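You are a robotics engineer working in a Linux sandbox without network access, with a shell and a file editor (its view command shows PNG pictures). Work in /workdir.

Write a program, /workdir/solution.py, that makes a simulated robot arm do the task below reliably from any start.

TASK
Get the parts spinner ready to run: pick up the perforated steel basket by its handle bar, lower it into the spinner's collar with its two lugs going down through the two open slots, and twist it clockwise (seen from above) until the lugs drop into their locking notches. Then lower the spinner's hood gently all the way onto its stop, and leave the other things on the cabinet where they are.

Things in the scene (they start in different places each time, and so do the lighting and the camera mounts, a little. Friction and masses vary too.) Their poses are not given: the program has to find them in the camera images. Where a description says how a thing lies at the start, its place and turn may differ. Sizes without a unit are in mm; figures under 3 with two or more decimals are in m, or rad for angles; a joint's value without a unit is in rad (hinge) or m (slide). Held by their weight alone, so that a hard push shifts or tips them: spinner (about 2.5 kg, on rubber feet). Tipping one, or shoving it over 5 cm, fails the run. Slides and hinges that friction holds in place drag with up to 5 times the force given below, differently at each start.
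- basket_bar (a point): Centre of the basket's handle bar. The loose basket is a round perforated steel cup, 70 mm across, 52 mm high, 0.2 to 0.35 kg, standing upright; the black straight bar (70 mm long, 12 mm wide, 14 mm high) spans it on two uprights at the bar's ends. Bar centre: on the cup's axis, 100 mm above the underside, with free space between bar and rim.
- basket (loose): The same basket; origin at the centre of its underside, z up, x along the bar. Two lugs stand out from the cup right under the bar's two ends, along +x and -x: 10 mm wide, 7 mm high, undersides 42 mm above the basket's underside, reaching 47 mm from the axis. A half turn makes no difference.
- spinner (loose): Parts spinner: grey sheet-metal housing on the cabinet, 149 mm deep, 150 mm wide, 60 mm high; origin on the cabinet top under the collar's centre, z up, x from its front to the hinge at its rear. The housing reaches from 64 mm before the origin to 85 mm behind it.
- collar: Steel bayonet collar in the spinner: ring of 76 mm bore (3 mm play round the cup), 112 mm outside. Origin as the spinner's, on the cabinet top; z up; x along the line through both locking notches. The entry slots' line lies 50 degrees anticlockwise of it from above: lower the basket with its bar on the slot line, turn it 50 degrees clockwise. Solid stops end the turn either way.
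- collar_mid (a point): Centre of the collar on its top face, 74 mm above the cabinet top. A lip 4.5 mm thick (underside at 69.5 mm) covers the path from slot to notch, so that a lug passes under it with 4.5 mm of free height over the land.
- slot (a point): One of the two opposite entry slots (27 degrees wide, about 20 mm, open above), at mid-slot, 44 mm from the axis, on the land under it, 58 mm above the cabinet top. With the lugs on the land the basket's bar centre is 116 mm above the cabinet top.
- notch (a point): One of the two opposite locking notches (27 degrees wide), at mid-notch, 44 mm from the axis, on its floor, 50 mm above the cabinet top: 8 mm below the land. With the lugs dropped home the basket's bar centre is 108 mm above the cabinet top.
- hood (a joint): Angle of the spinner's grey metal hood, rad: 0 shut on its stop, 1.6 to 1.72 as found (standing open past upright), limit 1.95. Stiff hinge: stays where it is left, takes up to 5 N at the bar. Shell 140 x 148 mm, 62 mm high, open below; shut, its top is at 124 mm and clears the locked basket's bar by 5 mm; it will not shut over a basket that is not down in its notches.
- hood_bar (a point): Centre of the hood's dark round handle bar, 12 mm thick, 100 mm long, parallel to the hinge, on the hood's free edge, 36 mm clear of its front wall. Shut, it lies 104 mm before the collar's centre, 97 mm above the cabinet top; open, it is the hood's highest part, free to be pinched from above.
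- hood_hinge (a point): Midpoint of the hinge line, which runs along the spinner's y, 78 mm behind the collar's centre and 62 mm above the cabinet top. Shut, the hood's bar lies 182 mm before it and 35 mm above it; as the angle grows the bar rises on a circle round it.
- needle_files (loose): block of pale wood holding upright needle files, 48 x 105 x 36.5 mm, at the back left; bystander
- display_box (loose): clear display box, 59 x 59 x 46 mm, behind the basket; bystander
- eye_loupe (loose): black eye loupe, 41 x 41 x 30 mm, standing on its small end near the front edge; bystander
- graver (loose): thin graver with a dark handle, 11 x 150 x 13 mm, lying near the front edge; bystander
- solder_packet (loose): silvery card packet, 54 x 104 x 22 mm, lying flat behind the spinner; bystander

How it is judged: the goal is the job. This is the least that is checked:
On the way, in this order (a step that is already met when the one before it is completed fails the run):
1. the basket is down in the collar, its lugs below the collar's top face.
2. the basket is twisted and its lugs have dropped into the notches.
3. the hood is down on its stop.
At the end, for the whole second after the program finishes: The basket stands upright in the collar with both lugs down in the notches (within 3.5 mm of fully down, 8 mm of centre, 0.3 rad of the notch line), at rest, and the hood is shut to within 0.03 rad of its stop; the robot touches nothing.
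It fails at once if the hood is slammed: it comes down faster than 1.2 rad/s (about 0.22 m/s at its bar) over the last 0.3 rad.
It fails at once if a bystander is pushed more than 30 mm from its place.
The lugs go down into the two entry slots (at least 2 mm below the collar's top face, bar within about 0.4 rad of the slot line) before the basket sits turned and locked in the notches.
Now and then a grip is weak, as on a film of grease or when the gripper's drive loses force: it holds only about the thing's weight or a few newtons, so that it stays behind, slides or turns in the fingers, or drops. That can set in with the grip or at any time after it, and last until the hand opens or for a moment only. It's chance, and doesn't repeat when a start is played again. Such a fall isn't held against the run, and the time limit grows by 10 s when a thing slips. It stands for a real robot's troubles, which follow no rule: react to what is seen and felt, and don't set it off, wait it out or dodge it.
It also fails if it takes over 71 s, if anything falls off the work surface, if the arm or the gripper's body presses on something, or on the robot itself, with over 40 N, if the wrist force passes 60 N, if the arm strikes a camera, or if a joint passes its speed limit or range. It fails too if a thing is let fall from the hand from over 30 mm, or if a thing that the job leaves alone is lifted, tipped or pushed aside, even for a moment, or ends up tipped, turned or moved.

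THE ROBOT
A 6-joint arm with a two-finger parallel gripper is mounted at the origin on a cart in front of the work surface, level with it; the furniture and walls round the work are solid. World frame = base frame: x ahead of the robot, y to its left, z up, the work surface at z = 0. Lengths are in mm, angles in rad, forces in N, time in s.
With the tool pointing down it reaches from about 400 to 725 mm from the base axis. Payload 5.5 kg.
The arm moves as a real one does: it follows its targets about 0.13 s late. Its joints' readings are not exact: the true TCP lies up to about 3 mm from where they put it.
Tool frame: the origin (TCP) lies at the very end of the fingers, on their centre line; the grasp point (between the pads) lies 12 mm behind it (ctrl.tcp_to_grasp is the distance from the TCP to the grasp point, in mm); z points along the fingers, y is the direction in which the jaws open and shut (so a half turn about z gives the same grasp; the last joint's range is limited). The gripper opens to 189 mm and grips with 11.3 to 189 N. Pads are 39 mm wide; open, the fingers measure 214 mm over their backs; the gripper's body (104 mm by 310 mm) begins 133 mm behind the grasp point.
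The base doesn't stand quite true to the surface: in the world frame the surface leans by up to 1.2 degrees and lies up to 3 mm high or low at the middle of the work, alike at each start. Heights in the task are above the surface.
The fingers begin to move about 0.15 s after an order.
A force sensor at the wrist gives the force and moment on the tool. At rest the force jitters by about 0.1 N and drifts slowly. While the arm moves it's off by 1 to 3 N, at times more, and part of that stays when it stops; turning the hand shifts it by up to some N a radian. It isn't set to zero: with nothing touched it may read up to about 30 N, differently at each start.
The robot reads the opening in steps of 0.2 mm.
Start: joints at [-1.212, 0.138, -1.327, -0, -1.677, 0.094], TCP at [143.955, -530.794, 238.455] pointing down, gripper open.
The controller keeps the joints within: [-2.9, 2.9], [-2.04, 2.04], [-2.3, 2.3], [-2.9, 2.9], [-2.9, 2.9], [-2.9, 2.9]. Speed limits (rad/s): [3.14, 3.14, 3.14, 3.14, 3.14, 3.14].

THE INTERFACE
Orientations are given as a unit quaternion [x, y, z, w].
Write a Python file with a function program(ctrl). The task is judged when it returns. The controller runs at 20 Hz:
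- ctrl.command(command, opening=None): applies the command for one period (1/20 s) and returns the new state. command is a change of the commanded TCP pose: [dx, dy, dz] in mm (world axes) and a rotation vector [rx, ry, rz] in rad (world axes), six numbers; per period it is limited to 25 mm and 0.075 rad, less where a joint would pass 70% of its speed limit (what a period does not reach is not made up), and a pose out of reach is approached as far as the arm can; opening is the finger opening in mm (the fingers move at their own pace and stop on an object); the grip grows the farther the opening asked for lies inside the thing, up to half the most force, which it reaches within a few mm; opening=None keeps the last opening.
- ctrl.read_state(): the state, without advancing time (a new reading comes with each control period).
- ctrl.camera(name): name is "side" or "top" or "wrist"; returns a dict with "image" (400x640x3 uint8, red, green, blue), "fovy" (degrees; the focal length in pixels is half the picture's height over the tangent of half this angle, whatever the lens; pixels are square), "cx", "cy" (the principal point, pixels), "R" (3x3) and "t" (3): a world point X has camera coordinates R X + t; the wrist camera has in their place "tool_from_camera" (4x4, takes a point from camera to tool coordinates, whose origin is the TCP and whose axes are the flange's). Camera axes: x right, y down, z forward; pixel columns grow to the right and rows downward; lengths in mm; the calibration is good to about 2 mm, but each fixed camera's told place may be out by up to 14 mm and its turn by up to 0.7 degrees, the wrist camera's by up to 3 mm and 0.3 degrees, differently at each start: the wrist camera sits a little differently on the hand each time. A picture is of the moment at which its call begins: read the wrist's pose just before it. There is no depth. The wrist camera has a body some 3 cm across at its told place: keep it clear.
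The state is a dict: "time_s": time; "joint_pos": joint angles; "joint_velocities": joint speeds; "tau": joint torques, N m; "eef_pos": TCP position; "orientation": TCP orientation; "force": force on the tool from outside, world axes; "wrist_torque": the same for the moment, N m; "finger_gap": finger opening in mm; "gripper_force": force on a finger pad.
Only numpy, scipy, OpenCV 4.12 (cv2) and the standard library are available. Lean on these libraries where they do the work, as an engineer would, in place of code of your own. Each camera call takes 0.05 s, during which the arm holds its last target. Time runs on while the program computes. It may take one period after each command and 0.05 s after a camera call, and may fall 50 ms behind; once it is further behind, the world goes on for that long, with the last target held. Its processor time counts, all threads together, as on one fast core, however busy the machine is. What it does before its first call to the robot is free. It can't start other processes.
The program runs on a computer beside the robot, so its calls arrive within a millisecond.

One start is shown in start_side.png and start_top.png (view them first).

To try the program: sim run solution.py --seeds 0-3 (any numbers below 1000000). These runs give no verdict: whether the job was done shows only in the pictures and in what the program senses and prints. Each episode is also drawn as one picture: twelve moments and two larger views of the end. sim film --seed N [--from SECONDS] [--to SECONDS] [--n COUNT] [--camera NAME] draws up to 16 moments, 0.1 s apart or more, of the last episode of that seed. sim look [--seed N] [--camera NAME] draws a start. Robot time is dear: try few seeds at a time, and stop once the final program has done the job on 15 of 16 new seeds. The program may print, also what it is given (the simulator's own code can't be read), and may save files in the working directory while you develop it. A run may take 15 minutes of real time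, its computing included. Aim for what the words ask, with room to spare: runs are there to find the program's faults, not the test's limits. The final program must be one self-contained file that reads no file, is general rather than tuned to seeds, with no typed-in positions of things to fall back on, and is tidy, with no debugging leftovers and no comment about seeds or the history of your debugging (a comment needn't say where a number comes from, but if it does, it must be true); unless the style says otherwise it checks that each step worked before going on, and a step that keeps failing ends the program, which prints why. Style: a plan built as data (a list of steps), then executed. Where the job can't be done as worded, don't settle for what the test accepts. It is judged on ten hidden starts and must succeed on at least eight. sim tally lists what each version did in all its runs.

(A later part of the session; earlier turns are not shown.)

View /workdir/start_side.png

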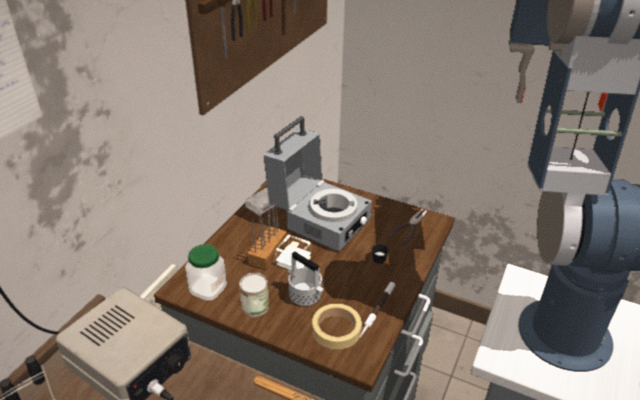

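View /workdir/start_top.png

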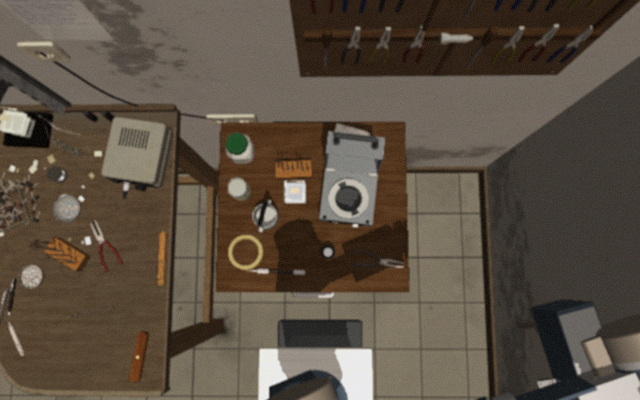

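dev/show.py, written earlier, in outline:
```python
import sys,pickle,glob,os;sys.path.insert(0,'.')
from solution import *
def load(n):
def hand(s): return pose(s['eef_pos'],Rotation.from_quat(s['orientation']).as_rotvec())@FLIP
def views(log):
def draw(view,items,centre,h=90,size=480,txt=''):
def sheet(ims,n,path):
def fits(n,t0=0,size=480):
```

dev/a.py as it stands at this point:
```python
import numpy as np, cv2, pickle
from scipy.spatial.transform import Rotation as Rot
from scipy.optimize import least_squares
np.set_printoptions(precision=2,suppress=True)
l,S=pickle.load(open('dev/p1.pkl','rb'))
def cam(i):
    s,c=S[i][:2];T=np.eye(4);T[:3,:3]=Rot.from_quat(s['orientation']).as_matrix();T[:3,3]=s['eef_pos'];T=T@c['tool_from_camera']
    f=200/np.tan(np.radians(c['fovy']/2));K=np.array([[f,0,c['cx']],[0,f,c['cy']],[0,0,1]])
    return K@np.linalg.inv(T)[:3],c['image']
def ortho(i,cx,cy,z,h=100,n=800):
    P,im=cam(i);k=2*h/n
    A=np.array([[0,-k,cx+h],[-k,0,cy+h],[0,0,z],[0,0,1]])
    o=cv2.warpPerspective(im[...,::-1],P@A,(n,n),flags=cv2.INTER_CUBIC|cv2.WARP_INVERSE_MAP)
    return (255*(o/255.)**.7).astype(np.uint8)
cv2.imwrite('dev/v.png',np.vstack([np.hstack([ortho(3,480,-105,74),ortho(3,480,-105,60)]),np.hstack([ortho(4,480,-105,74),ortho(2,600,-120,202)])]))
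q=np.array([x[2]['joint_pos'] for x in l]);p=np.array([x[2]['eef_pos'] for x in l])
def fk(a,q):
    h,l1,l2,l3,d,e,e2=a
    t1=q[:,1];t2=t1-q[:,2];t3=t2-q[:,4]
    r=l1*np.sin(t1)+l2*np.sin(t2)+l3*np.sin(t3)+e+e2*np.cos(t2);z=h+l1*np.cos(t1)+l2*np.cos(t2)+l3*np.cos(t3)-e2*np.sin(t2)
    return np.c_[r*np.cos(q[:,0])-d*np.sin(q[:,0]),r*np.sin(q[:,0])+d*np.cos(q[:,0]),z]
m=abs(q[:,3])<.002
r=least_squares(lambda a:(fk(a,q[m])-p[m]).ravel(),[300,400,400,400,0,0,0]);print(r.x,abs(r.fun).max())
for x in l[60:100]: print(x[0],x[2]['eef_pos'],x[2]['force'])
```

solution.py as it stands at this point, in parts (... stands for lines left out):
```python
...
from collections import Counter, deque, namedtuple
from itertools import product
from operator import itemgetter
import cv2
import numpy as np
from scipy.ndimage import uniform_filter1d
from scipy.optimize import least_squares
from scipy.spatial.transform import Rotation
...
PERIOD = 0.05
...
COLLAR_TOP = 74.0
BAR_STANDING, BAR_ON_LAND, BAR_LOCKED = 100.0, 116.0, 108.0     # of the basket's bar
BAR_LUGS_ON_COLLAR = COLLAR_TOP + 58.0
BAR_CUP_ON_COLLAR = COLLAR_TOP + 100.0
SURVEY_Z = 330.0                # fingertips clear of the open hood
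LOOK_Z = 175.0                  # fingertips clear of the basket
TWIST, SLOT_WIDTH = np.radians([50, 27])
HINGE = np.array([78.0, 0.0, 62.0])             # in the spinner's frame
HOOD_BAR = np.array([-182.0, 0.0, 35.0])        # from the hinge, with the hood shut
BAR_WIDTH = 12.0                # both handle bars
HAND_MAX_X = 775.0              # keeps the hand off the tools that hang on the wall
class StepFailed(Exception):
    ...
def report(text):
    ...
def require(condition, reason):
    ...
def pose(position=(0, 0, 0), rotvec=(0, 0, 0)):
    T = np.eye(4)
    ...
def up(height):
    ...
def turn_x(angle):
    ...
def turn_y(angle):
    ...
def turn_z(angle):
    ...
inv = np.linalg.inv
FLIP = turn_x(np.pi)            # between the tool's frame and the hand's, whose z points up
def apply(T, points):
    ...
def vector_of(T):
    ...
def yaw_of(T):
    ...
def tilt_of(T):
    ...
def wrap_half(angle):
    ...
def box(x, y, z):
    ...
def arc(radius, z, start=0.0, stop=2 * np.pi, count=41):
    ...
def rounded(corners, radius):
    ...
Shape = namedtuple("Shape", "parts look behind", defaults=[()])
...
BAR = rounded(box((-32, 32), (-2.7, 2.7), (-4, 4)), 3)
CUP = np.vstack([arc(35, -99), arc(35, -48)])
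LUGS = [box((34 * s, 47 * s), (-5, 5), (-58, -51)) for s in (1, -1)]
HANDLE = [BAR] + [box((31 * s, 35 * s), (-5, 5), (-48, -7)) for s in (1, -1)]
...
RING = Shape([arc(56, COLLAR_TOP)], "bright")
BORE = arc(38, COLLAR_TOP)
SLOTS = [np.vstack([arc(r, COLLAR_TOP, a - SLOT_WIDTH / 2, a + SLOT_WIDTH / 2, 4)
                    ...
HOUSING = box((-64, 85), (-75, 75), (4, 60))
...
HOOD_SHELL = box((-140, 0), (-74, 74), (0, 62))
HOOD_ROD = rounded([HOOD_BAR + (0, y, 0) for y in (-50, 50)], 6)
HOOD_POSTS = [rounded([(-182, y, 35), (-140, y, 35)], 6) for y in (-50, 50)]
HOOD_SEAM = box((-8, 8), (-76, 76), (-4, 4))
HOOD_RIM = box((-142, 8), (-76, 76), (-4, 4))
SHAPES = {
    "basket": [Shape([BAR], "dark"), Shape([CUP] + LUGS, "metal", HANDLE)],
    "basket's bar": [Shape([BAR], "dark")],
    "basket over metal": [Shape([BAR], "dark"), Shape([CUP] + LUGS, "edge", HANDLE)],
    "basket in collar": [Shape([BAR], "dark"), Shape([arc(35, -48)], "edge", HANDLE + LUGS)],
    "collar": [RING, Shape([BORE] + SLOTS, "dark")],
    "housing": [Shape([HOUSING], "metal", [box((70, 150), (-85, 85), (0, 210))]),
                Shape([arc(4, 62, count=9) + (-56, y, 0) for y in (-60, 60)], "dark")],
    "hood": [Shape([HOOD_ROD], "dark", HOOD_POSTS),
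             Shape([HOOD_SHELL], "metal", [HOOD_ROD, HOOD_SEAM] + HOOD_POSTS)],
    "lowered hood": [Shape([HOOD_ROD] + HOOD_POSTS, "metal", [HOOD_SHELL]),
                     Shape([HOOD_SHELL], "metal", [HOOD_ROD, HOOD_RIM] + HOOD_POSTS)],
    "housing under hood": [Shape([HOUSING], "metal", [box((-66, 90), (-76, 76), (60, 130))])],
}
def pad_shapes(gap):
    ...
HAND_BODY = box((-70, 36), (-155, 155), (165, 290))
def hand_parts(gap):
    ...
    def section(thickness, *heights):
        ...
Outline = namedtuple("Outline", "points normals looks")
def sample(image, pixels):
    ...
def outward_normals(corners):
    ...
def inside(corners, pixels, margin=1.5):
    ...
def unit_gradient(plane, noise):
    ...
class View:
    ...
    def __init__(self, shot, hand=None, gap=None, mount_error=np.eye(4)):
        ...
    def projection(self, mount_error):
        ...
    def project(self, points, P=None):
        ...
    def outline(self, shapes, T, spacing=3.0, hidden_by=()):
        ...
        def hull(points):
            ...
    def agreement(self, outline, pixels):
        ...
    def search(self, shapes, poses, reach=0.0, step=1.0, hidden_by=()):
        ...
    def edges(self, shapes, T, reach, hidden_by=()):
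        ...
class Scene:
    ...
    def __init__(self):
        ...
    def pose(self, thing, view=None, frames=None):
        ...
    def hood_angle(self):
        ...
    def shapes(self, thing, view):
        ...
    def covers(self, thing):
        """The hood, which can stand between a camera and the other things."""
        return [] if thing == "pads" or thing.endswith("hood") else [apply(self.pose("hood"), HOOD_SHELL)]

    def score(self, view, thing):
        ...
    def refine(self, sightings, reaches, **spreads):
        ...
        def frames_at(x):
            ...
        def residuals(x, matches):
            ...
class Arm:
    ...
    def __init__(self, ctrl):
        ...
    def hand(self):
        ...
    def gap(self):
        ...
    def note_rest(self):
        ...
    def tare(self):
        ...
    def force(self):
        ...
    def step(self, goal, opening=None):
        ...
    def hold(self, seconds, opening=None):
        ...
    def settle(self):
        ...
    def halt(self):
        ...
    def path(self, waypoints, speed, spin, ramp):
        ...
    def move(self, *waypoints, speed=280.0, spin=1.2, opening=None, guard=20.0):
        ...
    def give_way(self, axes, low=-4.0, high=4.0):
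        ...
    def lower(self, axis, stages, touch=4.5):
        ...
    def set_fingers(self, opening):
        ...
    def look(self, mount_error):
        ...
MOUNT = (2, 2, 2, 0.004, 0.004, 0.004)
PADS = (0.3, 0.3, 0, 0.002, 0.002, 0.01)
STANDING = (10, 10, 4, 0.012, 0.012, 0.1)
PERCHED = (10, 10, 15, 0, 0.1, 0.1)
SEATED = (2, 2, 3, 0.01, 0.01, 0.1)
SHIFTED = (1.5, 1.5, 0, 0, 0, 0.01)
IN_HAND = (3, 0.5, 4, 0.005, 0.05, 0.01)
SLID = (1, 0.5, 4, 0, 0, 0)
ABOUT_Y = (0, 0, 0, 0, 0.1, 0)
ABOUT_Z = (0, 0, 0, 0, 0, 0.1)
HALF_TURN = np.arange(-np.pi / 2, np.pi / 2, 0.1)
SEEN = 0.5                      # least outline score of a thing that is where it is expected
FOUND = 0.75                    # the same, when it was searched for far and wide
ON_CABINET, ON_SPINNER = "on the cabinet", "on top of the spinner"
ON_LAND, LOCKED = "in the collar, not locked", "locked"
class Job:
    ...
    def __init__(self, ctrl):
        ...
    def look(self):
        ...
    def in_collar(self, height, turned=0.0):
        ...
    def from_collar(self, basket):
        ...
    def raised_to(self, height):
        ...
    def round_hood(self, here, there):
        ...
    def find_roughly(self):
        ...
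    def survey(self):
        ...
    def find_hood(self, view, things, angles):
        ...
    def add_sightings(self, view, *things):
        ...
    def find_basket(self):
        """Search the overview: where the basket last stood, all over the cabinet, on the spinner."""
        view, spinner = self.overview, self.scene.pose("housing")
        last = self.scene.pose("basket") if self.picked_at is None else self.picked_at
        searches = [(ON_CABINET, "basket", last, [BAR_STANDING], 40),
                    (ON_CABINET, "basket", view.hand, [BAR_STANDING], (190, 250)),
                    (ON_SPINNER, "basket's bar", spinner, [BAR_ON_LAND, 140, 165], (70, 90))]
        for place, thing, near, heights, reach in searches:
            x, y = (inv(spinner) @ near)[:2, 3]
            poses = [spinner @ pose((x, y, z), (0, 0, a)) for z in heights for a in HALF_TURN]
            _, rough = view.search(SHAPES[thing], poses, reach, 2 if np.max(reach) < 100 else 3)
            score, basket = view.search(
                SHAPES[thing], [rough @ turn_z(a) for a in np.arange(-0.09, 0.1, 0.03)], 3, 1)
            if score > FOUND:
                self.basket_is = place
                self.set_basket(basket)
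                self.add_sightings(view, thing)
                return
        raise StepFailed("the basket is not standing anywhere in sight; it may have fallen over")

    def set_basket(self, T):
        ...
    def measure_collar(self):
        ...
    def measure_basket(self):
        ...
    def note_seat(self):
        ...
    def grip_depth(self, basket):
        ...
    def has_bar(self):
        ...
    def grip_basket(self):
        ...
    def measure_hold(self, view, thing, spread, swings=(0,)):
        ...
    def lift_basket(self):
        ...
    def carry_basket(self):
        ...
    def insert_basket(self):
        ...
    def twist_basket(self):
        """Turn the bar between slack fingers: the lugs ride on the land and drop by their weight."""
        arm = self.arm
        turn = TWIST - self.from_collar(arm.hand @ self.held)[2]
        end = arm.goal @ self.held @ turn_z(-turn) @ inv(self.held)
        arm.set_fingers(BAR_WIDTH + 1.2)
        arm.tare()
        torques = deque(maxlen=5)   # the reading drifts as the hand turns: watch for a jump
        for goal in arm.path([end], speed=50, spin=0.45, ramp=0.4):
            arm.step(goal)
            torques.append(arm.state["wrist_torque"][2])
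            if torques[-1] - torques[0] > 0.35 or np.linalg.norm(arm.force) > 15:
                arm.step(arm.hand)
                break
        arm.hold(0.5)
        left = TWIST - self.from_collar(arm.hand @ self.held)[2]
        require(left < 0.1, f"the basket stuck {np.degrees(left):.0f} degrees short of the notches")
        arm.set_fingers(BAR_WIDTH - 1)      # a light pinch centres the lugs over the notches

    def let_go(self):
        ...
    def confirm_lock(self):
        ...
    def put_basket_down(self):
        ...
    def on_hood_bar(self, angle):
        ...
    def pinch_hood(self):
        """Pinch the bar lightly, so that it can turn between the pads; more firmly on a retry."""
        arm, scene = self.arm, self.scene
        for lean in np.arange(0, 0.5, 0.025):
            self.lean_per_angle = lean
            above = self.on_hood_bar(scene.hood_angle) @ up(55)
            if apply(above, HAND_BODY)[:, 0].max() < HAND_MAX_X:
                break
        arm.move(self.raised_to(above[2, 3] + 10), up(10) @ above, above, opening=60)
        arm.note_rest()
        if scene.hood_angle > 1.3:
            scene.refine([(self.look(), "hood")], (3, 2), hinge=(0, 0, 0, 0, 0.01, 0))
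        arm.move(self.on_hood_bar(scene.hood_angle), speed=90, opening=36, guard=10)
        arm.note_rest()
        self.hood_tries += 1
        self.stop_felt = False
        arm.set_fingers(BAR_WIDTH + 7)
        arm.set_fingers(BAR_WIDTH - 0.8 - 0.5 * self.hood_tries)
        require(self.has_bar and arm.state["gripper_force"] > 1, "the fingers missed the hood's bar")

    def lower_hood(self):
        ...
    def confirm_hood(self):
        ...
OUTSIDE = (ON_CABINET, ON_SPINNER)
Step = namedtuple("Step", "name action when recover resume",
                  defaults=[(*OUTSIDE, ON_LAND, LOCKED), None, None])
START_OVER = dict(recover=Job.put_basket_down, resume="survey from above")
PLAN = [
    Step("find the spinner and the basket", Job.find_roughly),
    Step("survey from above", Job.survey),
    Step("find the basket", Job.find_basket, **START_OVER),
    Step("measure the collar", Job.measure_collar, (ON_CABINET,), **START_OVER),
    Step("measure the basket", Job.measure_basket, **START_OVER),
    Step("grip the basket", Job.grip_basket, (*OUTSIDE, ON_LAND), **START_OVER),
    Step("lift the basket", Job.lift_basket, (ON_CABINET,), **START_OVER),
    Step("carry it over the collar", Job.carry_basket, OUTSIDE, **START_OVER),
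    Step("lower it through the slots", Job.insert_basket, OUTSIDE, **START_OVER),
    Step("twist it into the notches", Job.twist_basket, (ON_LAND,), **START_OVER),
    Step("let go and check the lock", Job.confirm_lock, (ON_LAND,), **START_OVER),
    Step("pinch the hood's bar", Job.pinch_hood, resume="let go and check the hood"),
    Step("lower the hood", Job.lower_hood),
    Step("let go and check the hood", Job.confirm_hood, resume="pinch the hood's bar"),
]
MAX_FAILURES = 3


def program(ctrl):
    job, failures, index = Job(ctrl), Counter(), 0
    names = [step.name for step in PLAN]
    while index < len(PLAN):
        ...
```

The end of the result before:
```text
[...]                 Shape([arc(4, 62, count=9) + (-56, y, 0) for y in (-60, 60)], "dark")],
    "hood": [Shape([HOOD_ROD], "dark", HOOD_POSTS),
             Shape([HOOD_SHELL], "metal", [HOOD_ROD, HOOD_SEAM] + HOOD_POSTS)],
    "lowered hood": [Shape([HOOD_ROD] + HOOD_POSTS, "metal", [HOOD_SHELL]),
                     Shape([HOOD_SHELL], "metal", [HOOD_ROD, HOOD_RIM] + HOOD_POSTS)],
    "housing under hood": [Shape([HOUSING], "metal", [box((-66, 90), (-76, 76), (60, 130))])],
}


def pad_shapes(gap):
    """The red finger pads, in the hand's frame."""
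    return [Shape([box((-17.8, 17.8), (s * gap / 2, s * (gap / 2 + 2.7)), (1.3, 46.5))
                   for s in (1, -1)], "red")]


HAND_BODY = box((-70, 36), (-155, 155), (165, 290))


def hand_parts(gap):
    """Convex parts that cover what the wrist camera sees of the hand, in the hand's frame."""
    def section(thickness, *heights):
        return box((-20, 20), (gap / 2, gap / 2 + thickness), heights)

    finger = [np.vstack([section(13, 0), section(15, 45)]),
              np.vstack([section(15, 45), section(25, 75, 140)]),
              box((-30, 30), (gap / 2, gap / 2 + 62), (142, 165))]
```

```bash
cd /workdir; python3 - <<'E'
s=open('solution.py').read()
def rep(a,b):
    global s
    assert s.count(a)==1,(s.count(a),a)
    s=s.replace(a,b)
rep('''        return [] if thing == "pads" or thing.endswith("hood") else [apply(self.pose("hood"), HOOD_SHELL)]
''','''        if thing == "pads" or thing.endswith("hood"):
            return []
        return [apply(self.pose("hood"), HOOD_SHELL)]
''')
rep("Search the overview: where the basket last stood, all over the cabinet, on the spinner.","Search the overview: where the basket last stood, the whole cabinet, the spinner.")
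rep("the lugs ride on the land and drop by their weight.","the lugs ride on the land, then drop home.")
rep('''"the fingers missed the hood's bar"''','''"the fingers missed the bar"''')
open('solution.py','w').write(s)
E
sim run solution.py --seeds 100-107 > dev/a.txt; grep -vE "^ +[0-9.]+ s  |printed" dev/a.txt
```

```text
seed 100: ran (38.36 s, 1.66 s of it while the program computed)
  peaks (forces smoothed over 0.04 s; joint_speed as a share of its limit): {'wrist_N': 17.17, 'joint_speed': 0.39}
             bar 108 mm high, 2 mm off the collar's axis, turned 51 degrees
             it took about 6 N; the stop was felt
             the hood is seen at -0.011 rad
    Done: the basket is locked and the hood is shut.
seed 101: ran (57.16 s, 2.91 s of it while the program computed)
  peaks (forces smoothed over 0.04 s; joint_speed as a share of its limit): {'wrist_N': 11.18, 'joint_speed': 0.33}
             failed: the basket caught on the collar
             failed: the basket caught on the collar
             failed: the basket caught on the collar
    Stopped: 'lower it through the slots' keeps failing.
seed 102: ran (39.18 s, 1.18 s of it while the program computed)
  peaks (forces smoothed over 0.04 s; joint_speed as a share of its limit): {'wrist_N': 18.25, 'joint_speed': 0.57}
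             bar 107 mm high, 1 mm off the collar's axis, turned 50 degrees
             it took about 6 N; the stop was felt
             the hood is seen at -0.016 rad
    Done: the basket is locked and the hood is shut.
seed 103: ran (38.28 s, 1.58 s of it while the program computed)
  peaks (forces smoothed over 0.04 s; joint_speed as a share of its limit): {'wrist_N': 18.35, 'joint_speed': 0.39}
             bar 107 mm high, 1 mm off the collar's axis, turned 50 degrees
             it took about 6 N; the stop was felt
             the hood is seen at -0.013 rad
    Done: the basket is locked and the hood is shut.
seed 104: ran (53.62 s, 4.12 s of it while the program computed)
  peaks (forces smoothed over 0.04 s; joint_speed as a share of its limit): {'wrist_N': 12.31, 'joint_speed': 0.31}
             failed: the basket caught on the collar
             failed: the basket caught on the collar
             failed: the basket caught on the collar
    Stopped: 'lower it through the slots' keeps failing.
seed 105: ran (57.88 s, 3.83 s of it while the program computed)
  peaks (forces smoothed over 0.04 s; joint_speed as a share of its limit): {'wrist_N': 12.26, 'joint_speed': 0.42}
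             failed: the basket caught on the collar
             failed: the basket caught on the collar
             failed: the basket caught on the collar
    Stopped: 'lower it through the slots' keeps failing.
seed 106: ran (48.15 s, 4.2 s of it while the program computed)
  peaks (forces smoothed over 0.04 s; joint_speed as a share of its limit): {'wrist_N': 16.87, 'joint_speed': 0.58}
             failed: the land was not felt under the lugs
             bar 117 mm high, 1 mm off the collar's axis, turned -0 degrees
             bar 107 mm high, 1 mm off the collar's axis, turned 51 degrees
             it took about 6 N; the stop was felt
             the hood is seen at -0.020 rad
    Done: the basket is locked and the hood is shut.
seed 107: ran (49.93 s, 6.17 s of it while the program computed)
  peaks (forces smoothed over 0.04 s; joint_speed as a share of its limit): {'wrist_N': 17.47, 'joint_speed': 0.4}
             failed: the land was not felt under the lugs
             bar 112 mm high, 3 mm off the collar's axis, turned -0 degrees
             bar 109 mm high, 3 mm off the collar's axis, turned 51 degrees
             it took about 6 N; the stop was felt
             the hood is seen at -0.007 rad
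    Done: the basket is locked and the hood is shut.
seed 100 drawn, picture: /workdir/pics/film_34_100.png
seed 101 drawn, picture: /workdir/pics/film_34_101.png
seed 102 drawn, picture: /workdir/pics/film_34_102.png
seed 103 drawn, picture: /workdir/pics/film_34_103.png
seed 104 drawn, picture: /workdir/pics/film_34_104.png
seed 105 drawn, picture: /workdir/pics/film_34_105.png
seed 106 drawn, picture: /workdir/pics/film_34_106.png
seed 107 drawn, picture: /workdir/pics/film_34_107.png
8 run
```

```bash
cd /workdir; sed -n '/seed 101: ran/,/seed 102/p' dev/a.txt | head -16; sed -e 's/^MAX_FAILURES = 3/MAX_FAILURES = 1/' solution.py | cat - dev/tail.py > dev/rec1.py; sim run dev/rec1.py --seeds 101 | tail -8; python3 dev/show.py -1; python3 dev/show.py -1 11 17 3
```

View /workdir/dev/v.png

```text
seed 101: ran (57.16 s, 2.91 s of it while the program computed)
  peaks (forces smoothed over 0.04 s; joint_speed as a share of its limit): {'wrist_N': 11.18, 'joint_speed': 0.33}
  printed:
      0.0 s  find the spinner and the basket
      0.0 s  survey from above
      3.7 s  find the basket
      3.7 s  measure the collar
      5.6 s  measure the basket
      7.5 s  grip the basket
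      9.5 s  lift the basket
     10.2 s  carry it over the collar
     12.5 s  lower it through the slots
             failed: the basket caught on the collar
     20.3 s  survey from above
     24.1 s  find the basket
     24.1 s  measure the collar
      9.8 s  lift the basket
     10.6 s  carry it over the collar
     12.9 s  lower it through the slots
             failed: the basket caught on the collar
    Stopped: 'lower it through the slots' keeps failing.
    dev/rec/218818_2603.pkl spinner [ 550.779 -184.986   -3.038   -0.005    0.016    0.022] slot 30.0 mount [ 1.723 -1.07   1.996  0.002 -0.004  0.011]
seed 101 drawn, picture: /workdir/pics/film_35_101.png
1 run
11.01 [499.44 109.41 124.55] [ 0.64 -2.53 25.28] yaw 97.5 F [0. 0. 0.] T 0.00 gap 11.4 gf 94
11.16 [501.06 103.65 154.23] [  2.18 -13.76  15.82] yaw 96.2 F [-1.5   0.9   4.04] T -0.03 gap 11.4 gf 94
11.31 [504.98  83.44 171.19] [  4.3  -25.96   3.4 ] yaw 91.6 F [-3.31  0.94  4.03] T -0.08 gap 11.4 gf 94
11.46 [511.48  50.35 176.87] [  4.67 -29.73  -2.28] yaw 84.2 F [-1.69  0.08  5.17] T -0.19 gap 11.4 gf 94
11.61 [518.42  13.64 178.08] [  4.6  -29.88  -3.49] yaw 76.0 F [-3.46 -1.18  1.  ] T -0.25 gap 11.4 gf 94
11.76 [525.26 -23.43 178.19] [  4.62 -29.68  -3.6 ] yaw 67.7 F [-3.56 -0.91  2.71] T -0.30 gap 11.4 gf 94
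11.91 [532.06 -60.5  178.26] [  4.69 -29.48  -3.67] yaw 59.4 F [-5.07 -0.82  2.33] T -0.33 gap 11.4 gf 94
12.06 [538.81 -97.56 178.35] [  4.81 -29.28  -3.76] yaw 51.1 F [-3.51  0.06  2.41] T -0.35 gap 11.4 gf 94
12.21 [ 545.52 -134.42  178.43] [  4.39 -26.17  -3.84] yaw 42.8 F [-5.71 -1.17  2.05] T -0.33 gap 11.4 gf 94
12.36 [ 550.88 -164.97  178.4 ] [  2.57 -14.64  -3.81] yaw 36.0 F [-1.78 -1.42  1.  ] T -0.30 gap 11.4 gf 94
12.51 [ 553.61 -181.13  177.78] [ 0.57 -2.38 -3.2 ] yaw 32.4 F [-4.1  -1.9   1.18] T -0.27 gap 11.4 gf 94
12.66 [ 554.02 -184.35  176.46] [ 0.16  0.84 -1.87] yaw 31.6 F [-4.44  0.4   1.61] T -0.28 gap 11.4 gf 94
12.81 [ 554.19 -183.77  175.64] [-0.01  0.26 -1.05] yaw 31.5 F [-4.53  1.05  1.45] T -0.25 gap 11.4 gf 94
13.33 [ 554.27 -183.51  174.81] [-0.08 -0.   -1.72] yaw 31.4 F [-4.98  1.06  1.83] T -0.25 gap 11.4 gf 94
13.48 [ 554.26 -182.99  172.09] [-0.03 -0.51 -3.49] yaw 31.3 F [-5.15 -0.02  2.38] T -0.27 gap 11.4 gf 94
13.63 [ 554.04 -183.74  167.75] [ 0.22  0.24 -3.13] yaw 31.4 F [-4.57  0.34  1.99] T -0.27 gap 11.4 gf 94
13.78 [ 554.16 -183.37  164.6 ] [ 0.1  -0.13 -0.48] yaw 31.5 F [-4.66  0.94  0.6 ] T -0.31 gap 11.4 gf 94
13.93 [ 554.36 -183.44  164.5 ] [-0.1  -0.06 -0.38] yaw 31.6 F [-5.27  0.47  1.51] T -0.29 gap 11.4 gf 94
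14.08 [ 554.36 -183.59  164.62] [-0.12  0.08 -1.7 ] yaw 31.6 F [-4.87  0.32  1.64] T -0.30 gap 11.4 gf 94
14.23 [ 554.34 -183.66  164.64] [-0.14  0.14 -3.52] yaw 31.5 F [-5.13  0.68  1.55] T -0.30 gap 11.4 gf 94
14.38 [ 556.17 -184.04  164.5 ] [-1.99  0.52 -5.18] yaw 31.5 F [-2.84 -0.46  3.17] T -0.29 gap 11.4 gf 94
14.53 [ 555.68 -183.98  161.62] [-1.53  0.45 -4.09] yaw 31.5 F [-5.15  0.59  2.33] T -0.31 gap 11.4 gf 94
14.68 [ 554.74 -183.81  158.39] [-0.62  0.27 -2.67] yaw 31.6 F [-5.69  0.54  1.86] T -0.30 gap 11.4 gf 94
14.83 [ 554.35 -183.74  156.08] [-0.25  0.19 -2.16] yaw 31.6 F [-5.45  0.56  2.45] T -0.30 gap 11.4 gf 94
14.98 [ 554.18 -183.71  154.1 ] [-0.12  0.15 -1.98] yaw 31.6 F [-4.67  0.81  1.87] T -0.31 gap 11.4 gf 94
15.13 [ 554.14 -183.7   151.47] [-0.14  0.12 -3.78] yaw 31.6 F [-4.46  0.33  2.58] T -0.31 gap 11.4 gf 94
15.28 [ 554.03 -183.68  147.21] [-0.11  0.08 -3.95] yaw 31.6 F [-5.41  0.81  2.23] T -0.29 gap 11.4 gf 94
15.43 [ 554.59 -183.7   143.1 ] [-0.73  0.08 -4.26] yaw 31.6 F [-0.35  6.51  7.74] T -0.39 gap 11.4 gf 94
```

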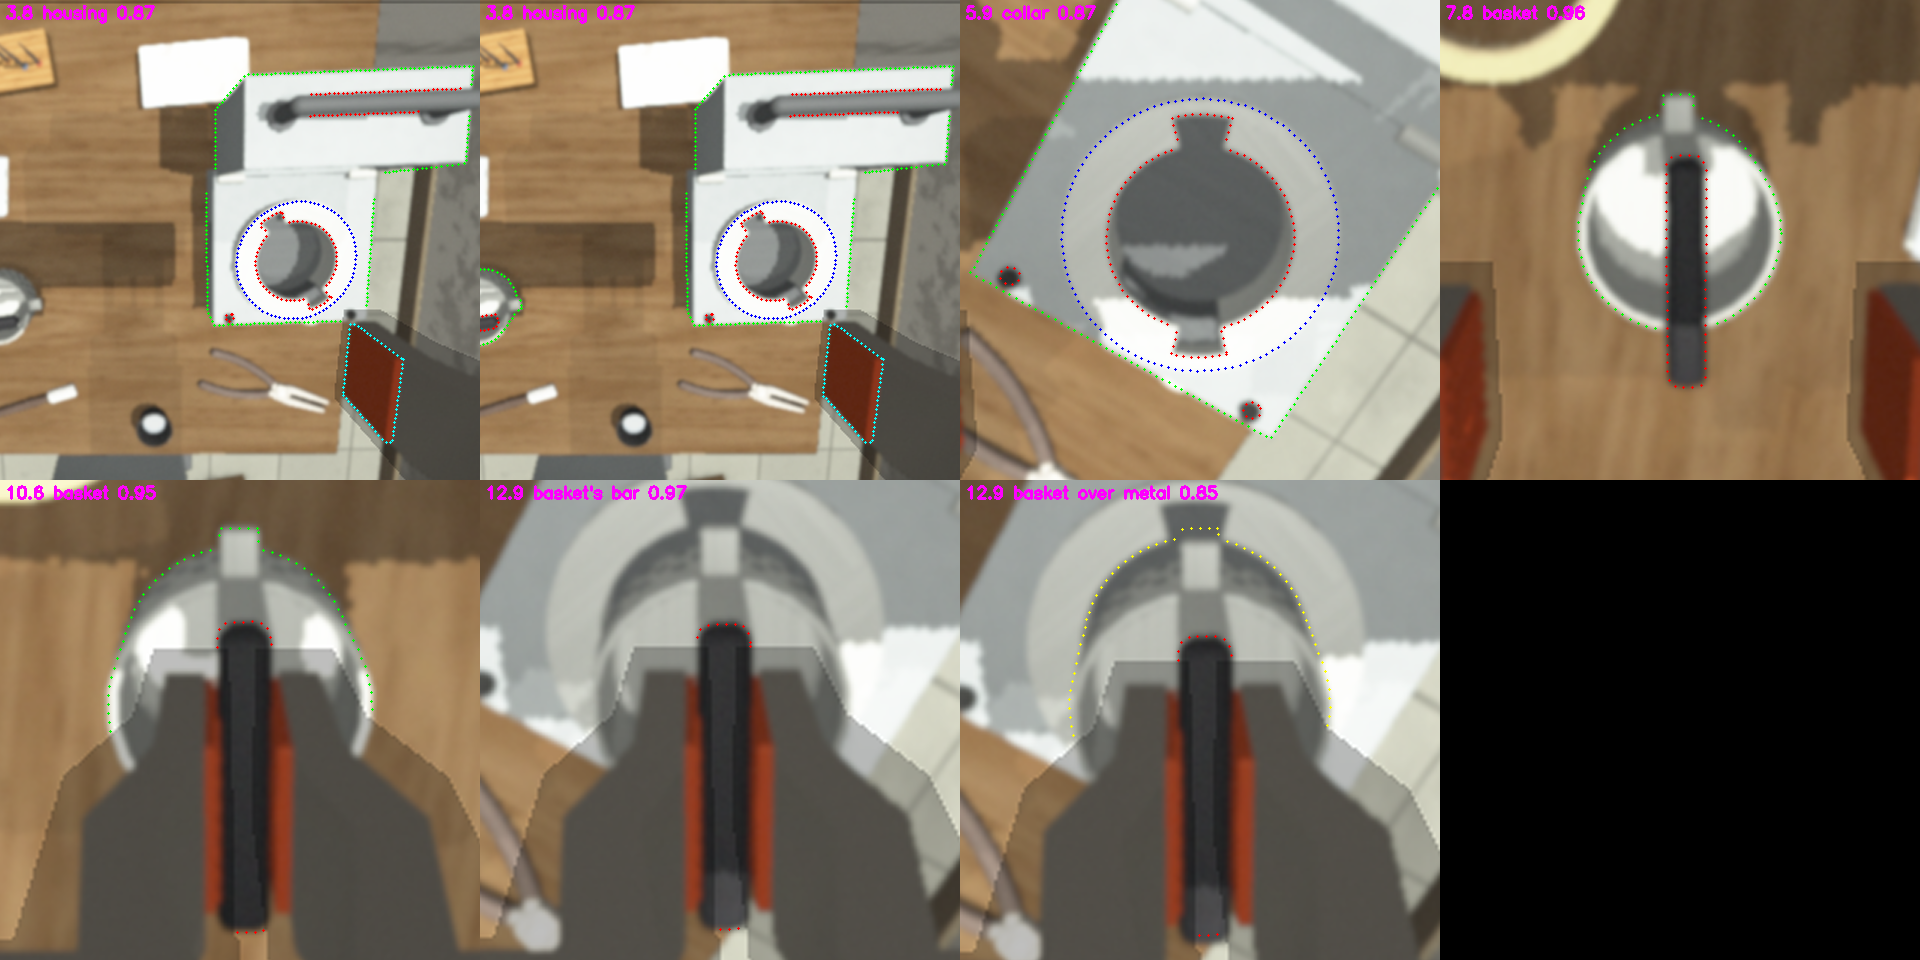

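```bash
cd /workdir; cat > dev/t7.py <<'E'
import sys;sys.path.insert(0,'dev')
from show import *
SHAPES['basket rim']=[Shape([BAR],'dark'),Shape([arc(35,-48)]+[box((34*s,47*s),(-5,5),(-51,)) for s in (1,-1)],'edge',HANDLE)]
def meas(sc,v,held,thing,spread,swings,reach):
    poses=[v.hand@up(-d)@held@turn_y(s) for d in range(0,27,2) for s in swings]
    sc.frames['basket']=v.search(SHAPES[thing],poses,reach,1)[1]
    sc.refine([(v,thing)],(3,2),basket=spread)
    m=inv(held)@inv(v.hand)@sc.pose('basket');return m,sc.score(v,thing)
for f in sorted(glob.glob('dev/rec/*.pkl')):
    log,F=pickle.load(open(f,'rb'));V=views(log)
    for k,(t,fr,th,i) in enumerate(F[:-1]):
        if th==['basket'] and V[i].gap<15 and V[F[k+1][3]].gap<15 and F[k+1][3]==i+1:
            held=inv(V[i].hand)@fr['basket'];v=V[i+1];v.P=v.projection(fr['mount']);sc=Scene();sc.frames=dict(fr)
            out=f[8:14]
            m,s=meas(sc,v,held,"basket's bar",SLID,(0,),0);out+=' bar %.1f %.2f |'%(np.linalg.norm(m[:3,3]),s)
            for thing in ('basket over metal','basket rim'):
                # start from a deliberately stale pose: 8 mm higher and swung
                st=up(8)@held@turn_y(.09)
                m,s=meas(sc,v,st,thing,IN_HAND,np.arange(-.24,.25,.03),2);m=inv(held)@st@m
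                out+=' %s foot %s %.2f |'%(thing[7:],apply(m,[0,0,-100])+[0,0,100],s)
            print(out)
E
python3 dev/t7.py
```

```text
216676 bar 1.7 0.95 | over metal foot [ -1.76  -0.2  -10.2 ] 0.79 | rim foot [ 1.54 -0.21 -9.07] 0.73 |
217053 bar 1.3 0.97 | over metal foot [ -2.5   -0.18 -14.06] 0.80 | rim foot [ -0.28  -0.45 -16.48] 0.75 |
217057 bar 0.3 0.96 | over metal foot [ -2.48  -0.55 -14.37] 0.82 | rim foot [  0.14  -0.46 -11.52] 0.85 |
217171 bar 1.3 0.97 | over metal foot [-2.03  0.24 -9.44] 0.80 | rim foot [ 1.31  0.01 -3.96] 0.72 |
217175 bar 0.4 0.94 | over metal foot [4.4  0.13 0.34] 0.91 | rim foot [ 1.79 -0.11 -0.05] 0.91 |
217177 bar 0.8 0.94 | over metal foot [-11.75  -0.71  -8.07] 0.86 | rim foot [ 2.88 -0.44 -5.77] 0.83 |
217192 bar 1.2 0.98 | over metal foot [ 3.67  0.1  -5.14] 0.90 | rim foot [ 2.12 -0.03 -1.72] 0.94 |
217222 bar 1.1 0.97 | over metal foot [-10.12  -0.6   -6.72] 0.84 | rim foot [ 2.42 -0.01 -1.97] 0.86 |
217227 bar 1.7 0.97 | over metal foot [-10.11  -0.4   -4.98] 0.86 | rim foot [ 2.86  0.05 -2.77] 0.88 |
217395 bar 0.3 0.92 | over metal foot [ 3.23 -0.78 -8.47] 0.81 | rim foot [ 1.89 -0.27 -6.03] 0.86 |
217397 bar 2.0 0.98 | over metal foot [ -1.85  -0.77 -11.14] 0.89 | rim foot [  1.32  -0.53 -11.28] 0.90 |
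217400 bar 1.7 0.97 | over metal foot [-11.51  -0.59  -7.26] 0.81 | rim foot [ 1.64  0.04 -4.34] 0.85 |
217422 bar 1.2 0.94 | over metal foot [-1.29 -0.42 -4.88] 0.89 | rim foot [ 2.44 -0.07 -4.82] 0.88 |
217456 bar 0.4 0.96 | over metal foot [-10.02  -0.28  -6.05] 0.83 | rim foot [  0.87  -0.1  -11.92] 0.90 |
217461 bar 1.2 0.97 | over metal foot [ 1.05 -0.84 -1.64] 0.84 | rim foot [ 1.82  0.   -6.39] 0.90 |
217462 bar 0.1 0.93 | over metal foot [-12.08  -0.47  -6.16] 0.81 | rim foot [ -2.05  -0.34 -21.29] 0.87 |
217487 bar 0.6 0.93 | over metal foot [ -0.26  -1.26 -13.08] 0.77 | rim foot [  0.36  -0.42 -12.31] 0.89 |
217784 bar 24.5 0.96 | over metal foot [  2.26   0.07 -16.02] 0.56 | rim foot [-30.97  -0.04  12.96] 0.51 |
217910 bar 14.0 0.74 | over metal foot [ -0.25  -0.26 -19.75] 0.67 | rim foot [15.98  0.22 -9.86] 0.67 |
217910 bar 1.3 0.91 | over metal foot [ 4.46  0.11 -1.46] 0.90 | rim foot [ 2.03  0.01 -3.89] 0.92 |
218361 bar 0.8 0.38 | over metal foot [ -0.1    1.75 -19.05] 0.55 | rim foot [ 15.7    0.96 -15.61] 0.43 |
218363 bar 27.4 0.57 | over metal foot [  5.18   0.7  -14.94] 0.47 | rim foot [ 16.12   1.22 -17.38] 0.54 |
218818 bar 1.6 0.98 | over metal foot [ 6.66  0.49 -4.28] 0.85 | rim foot [ 1.61 -0.06 -4.86] 0.91 |
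```

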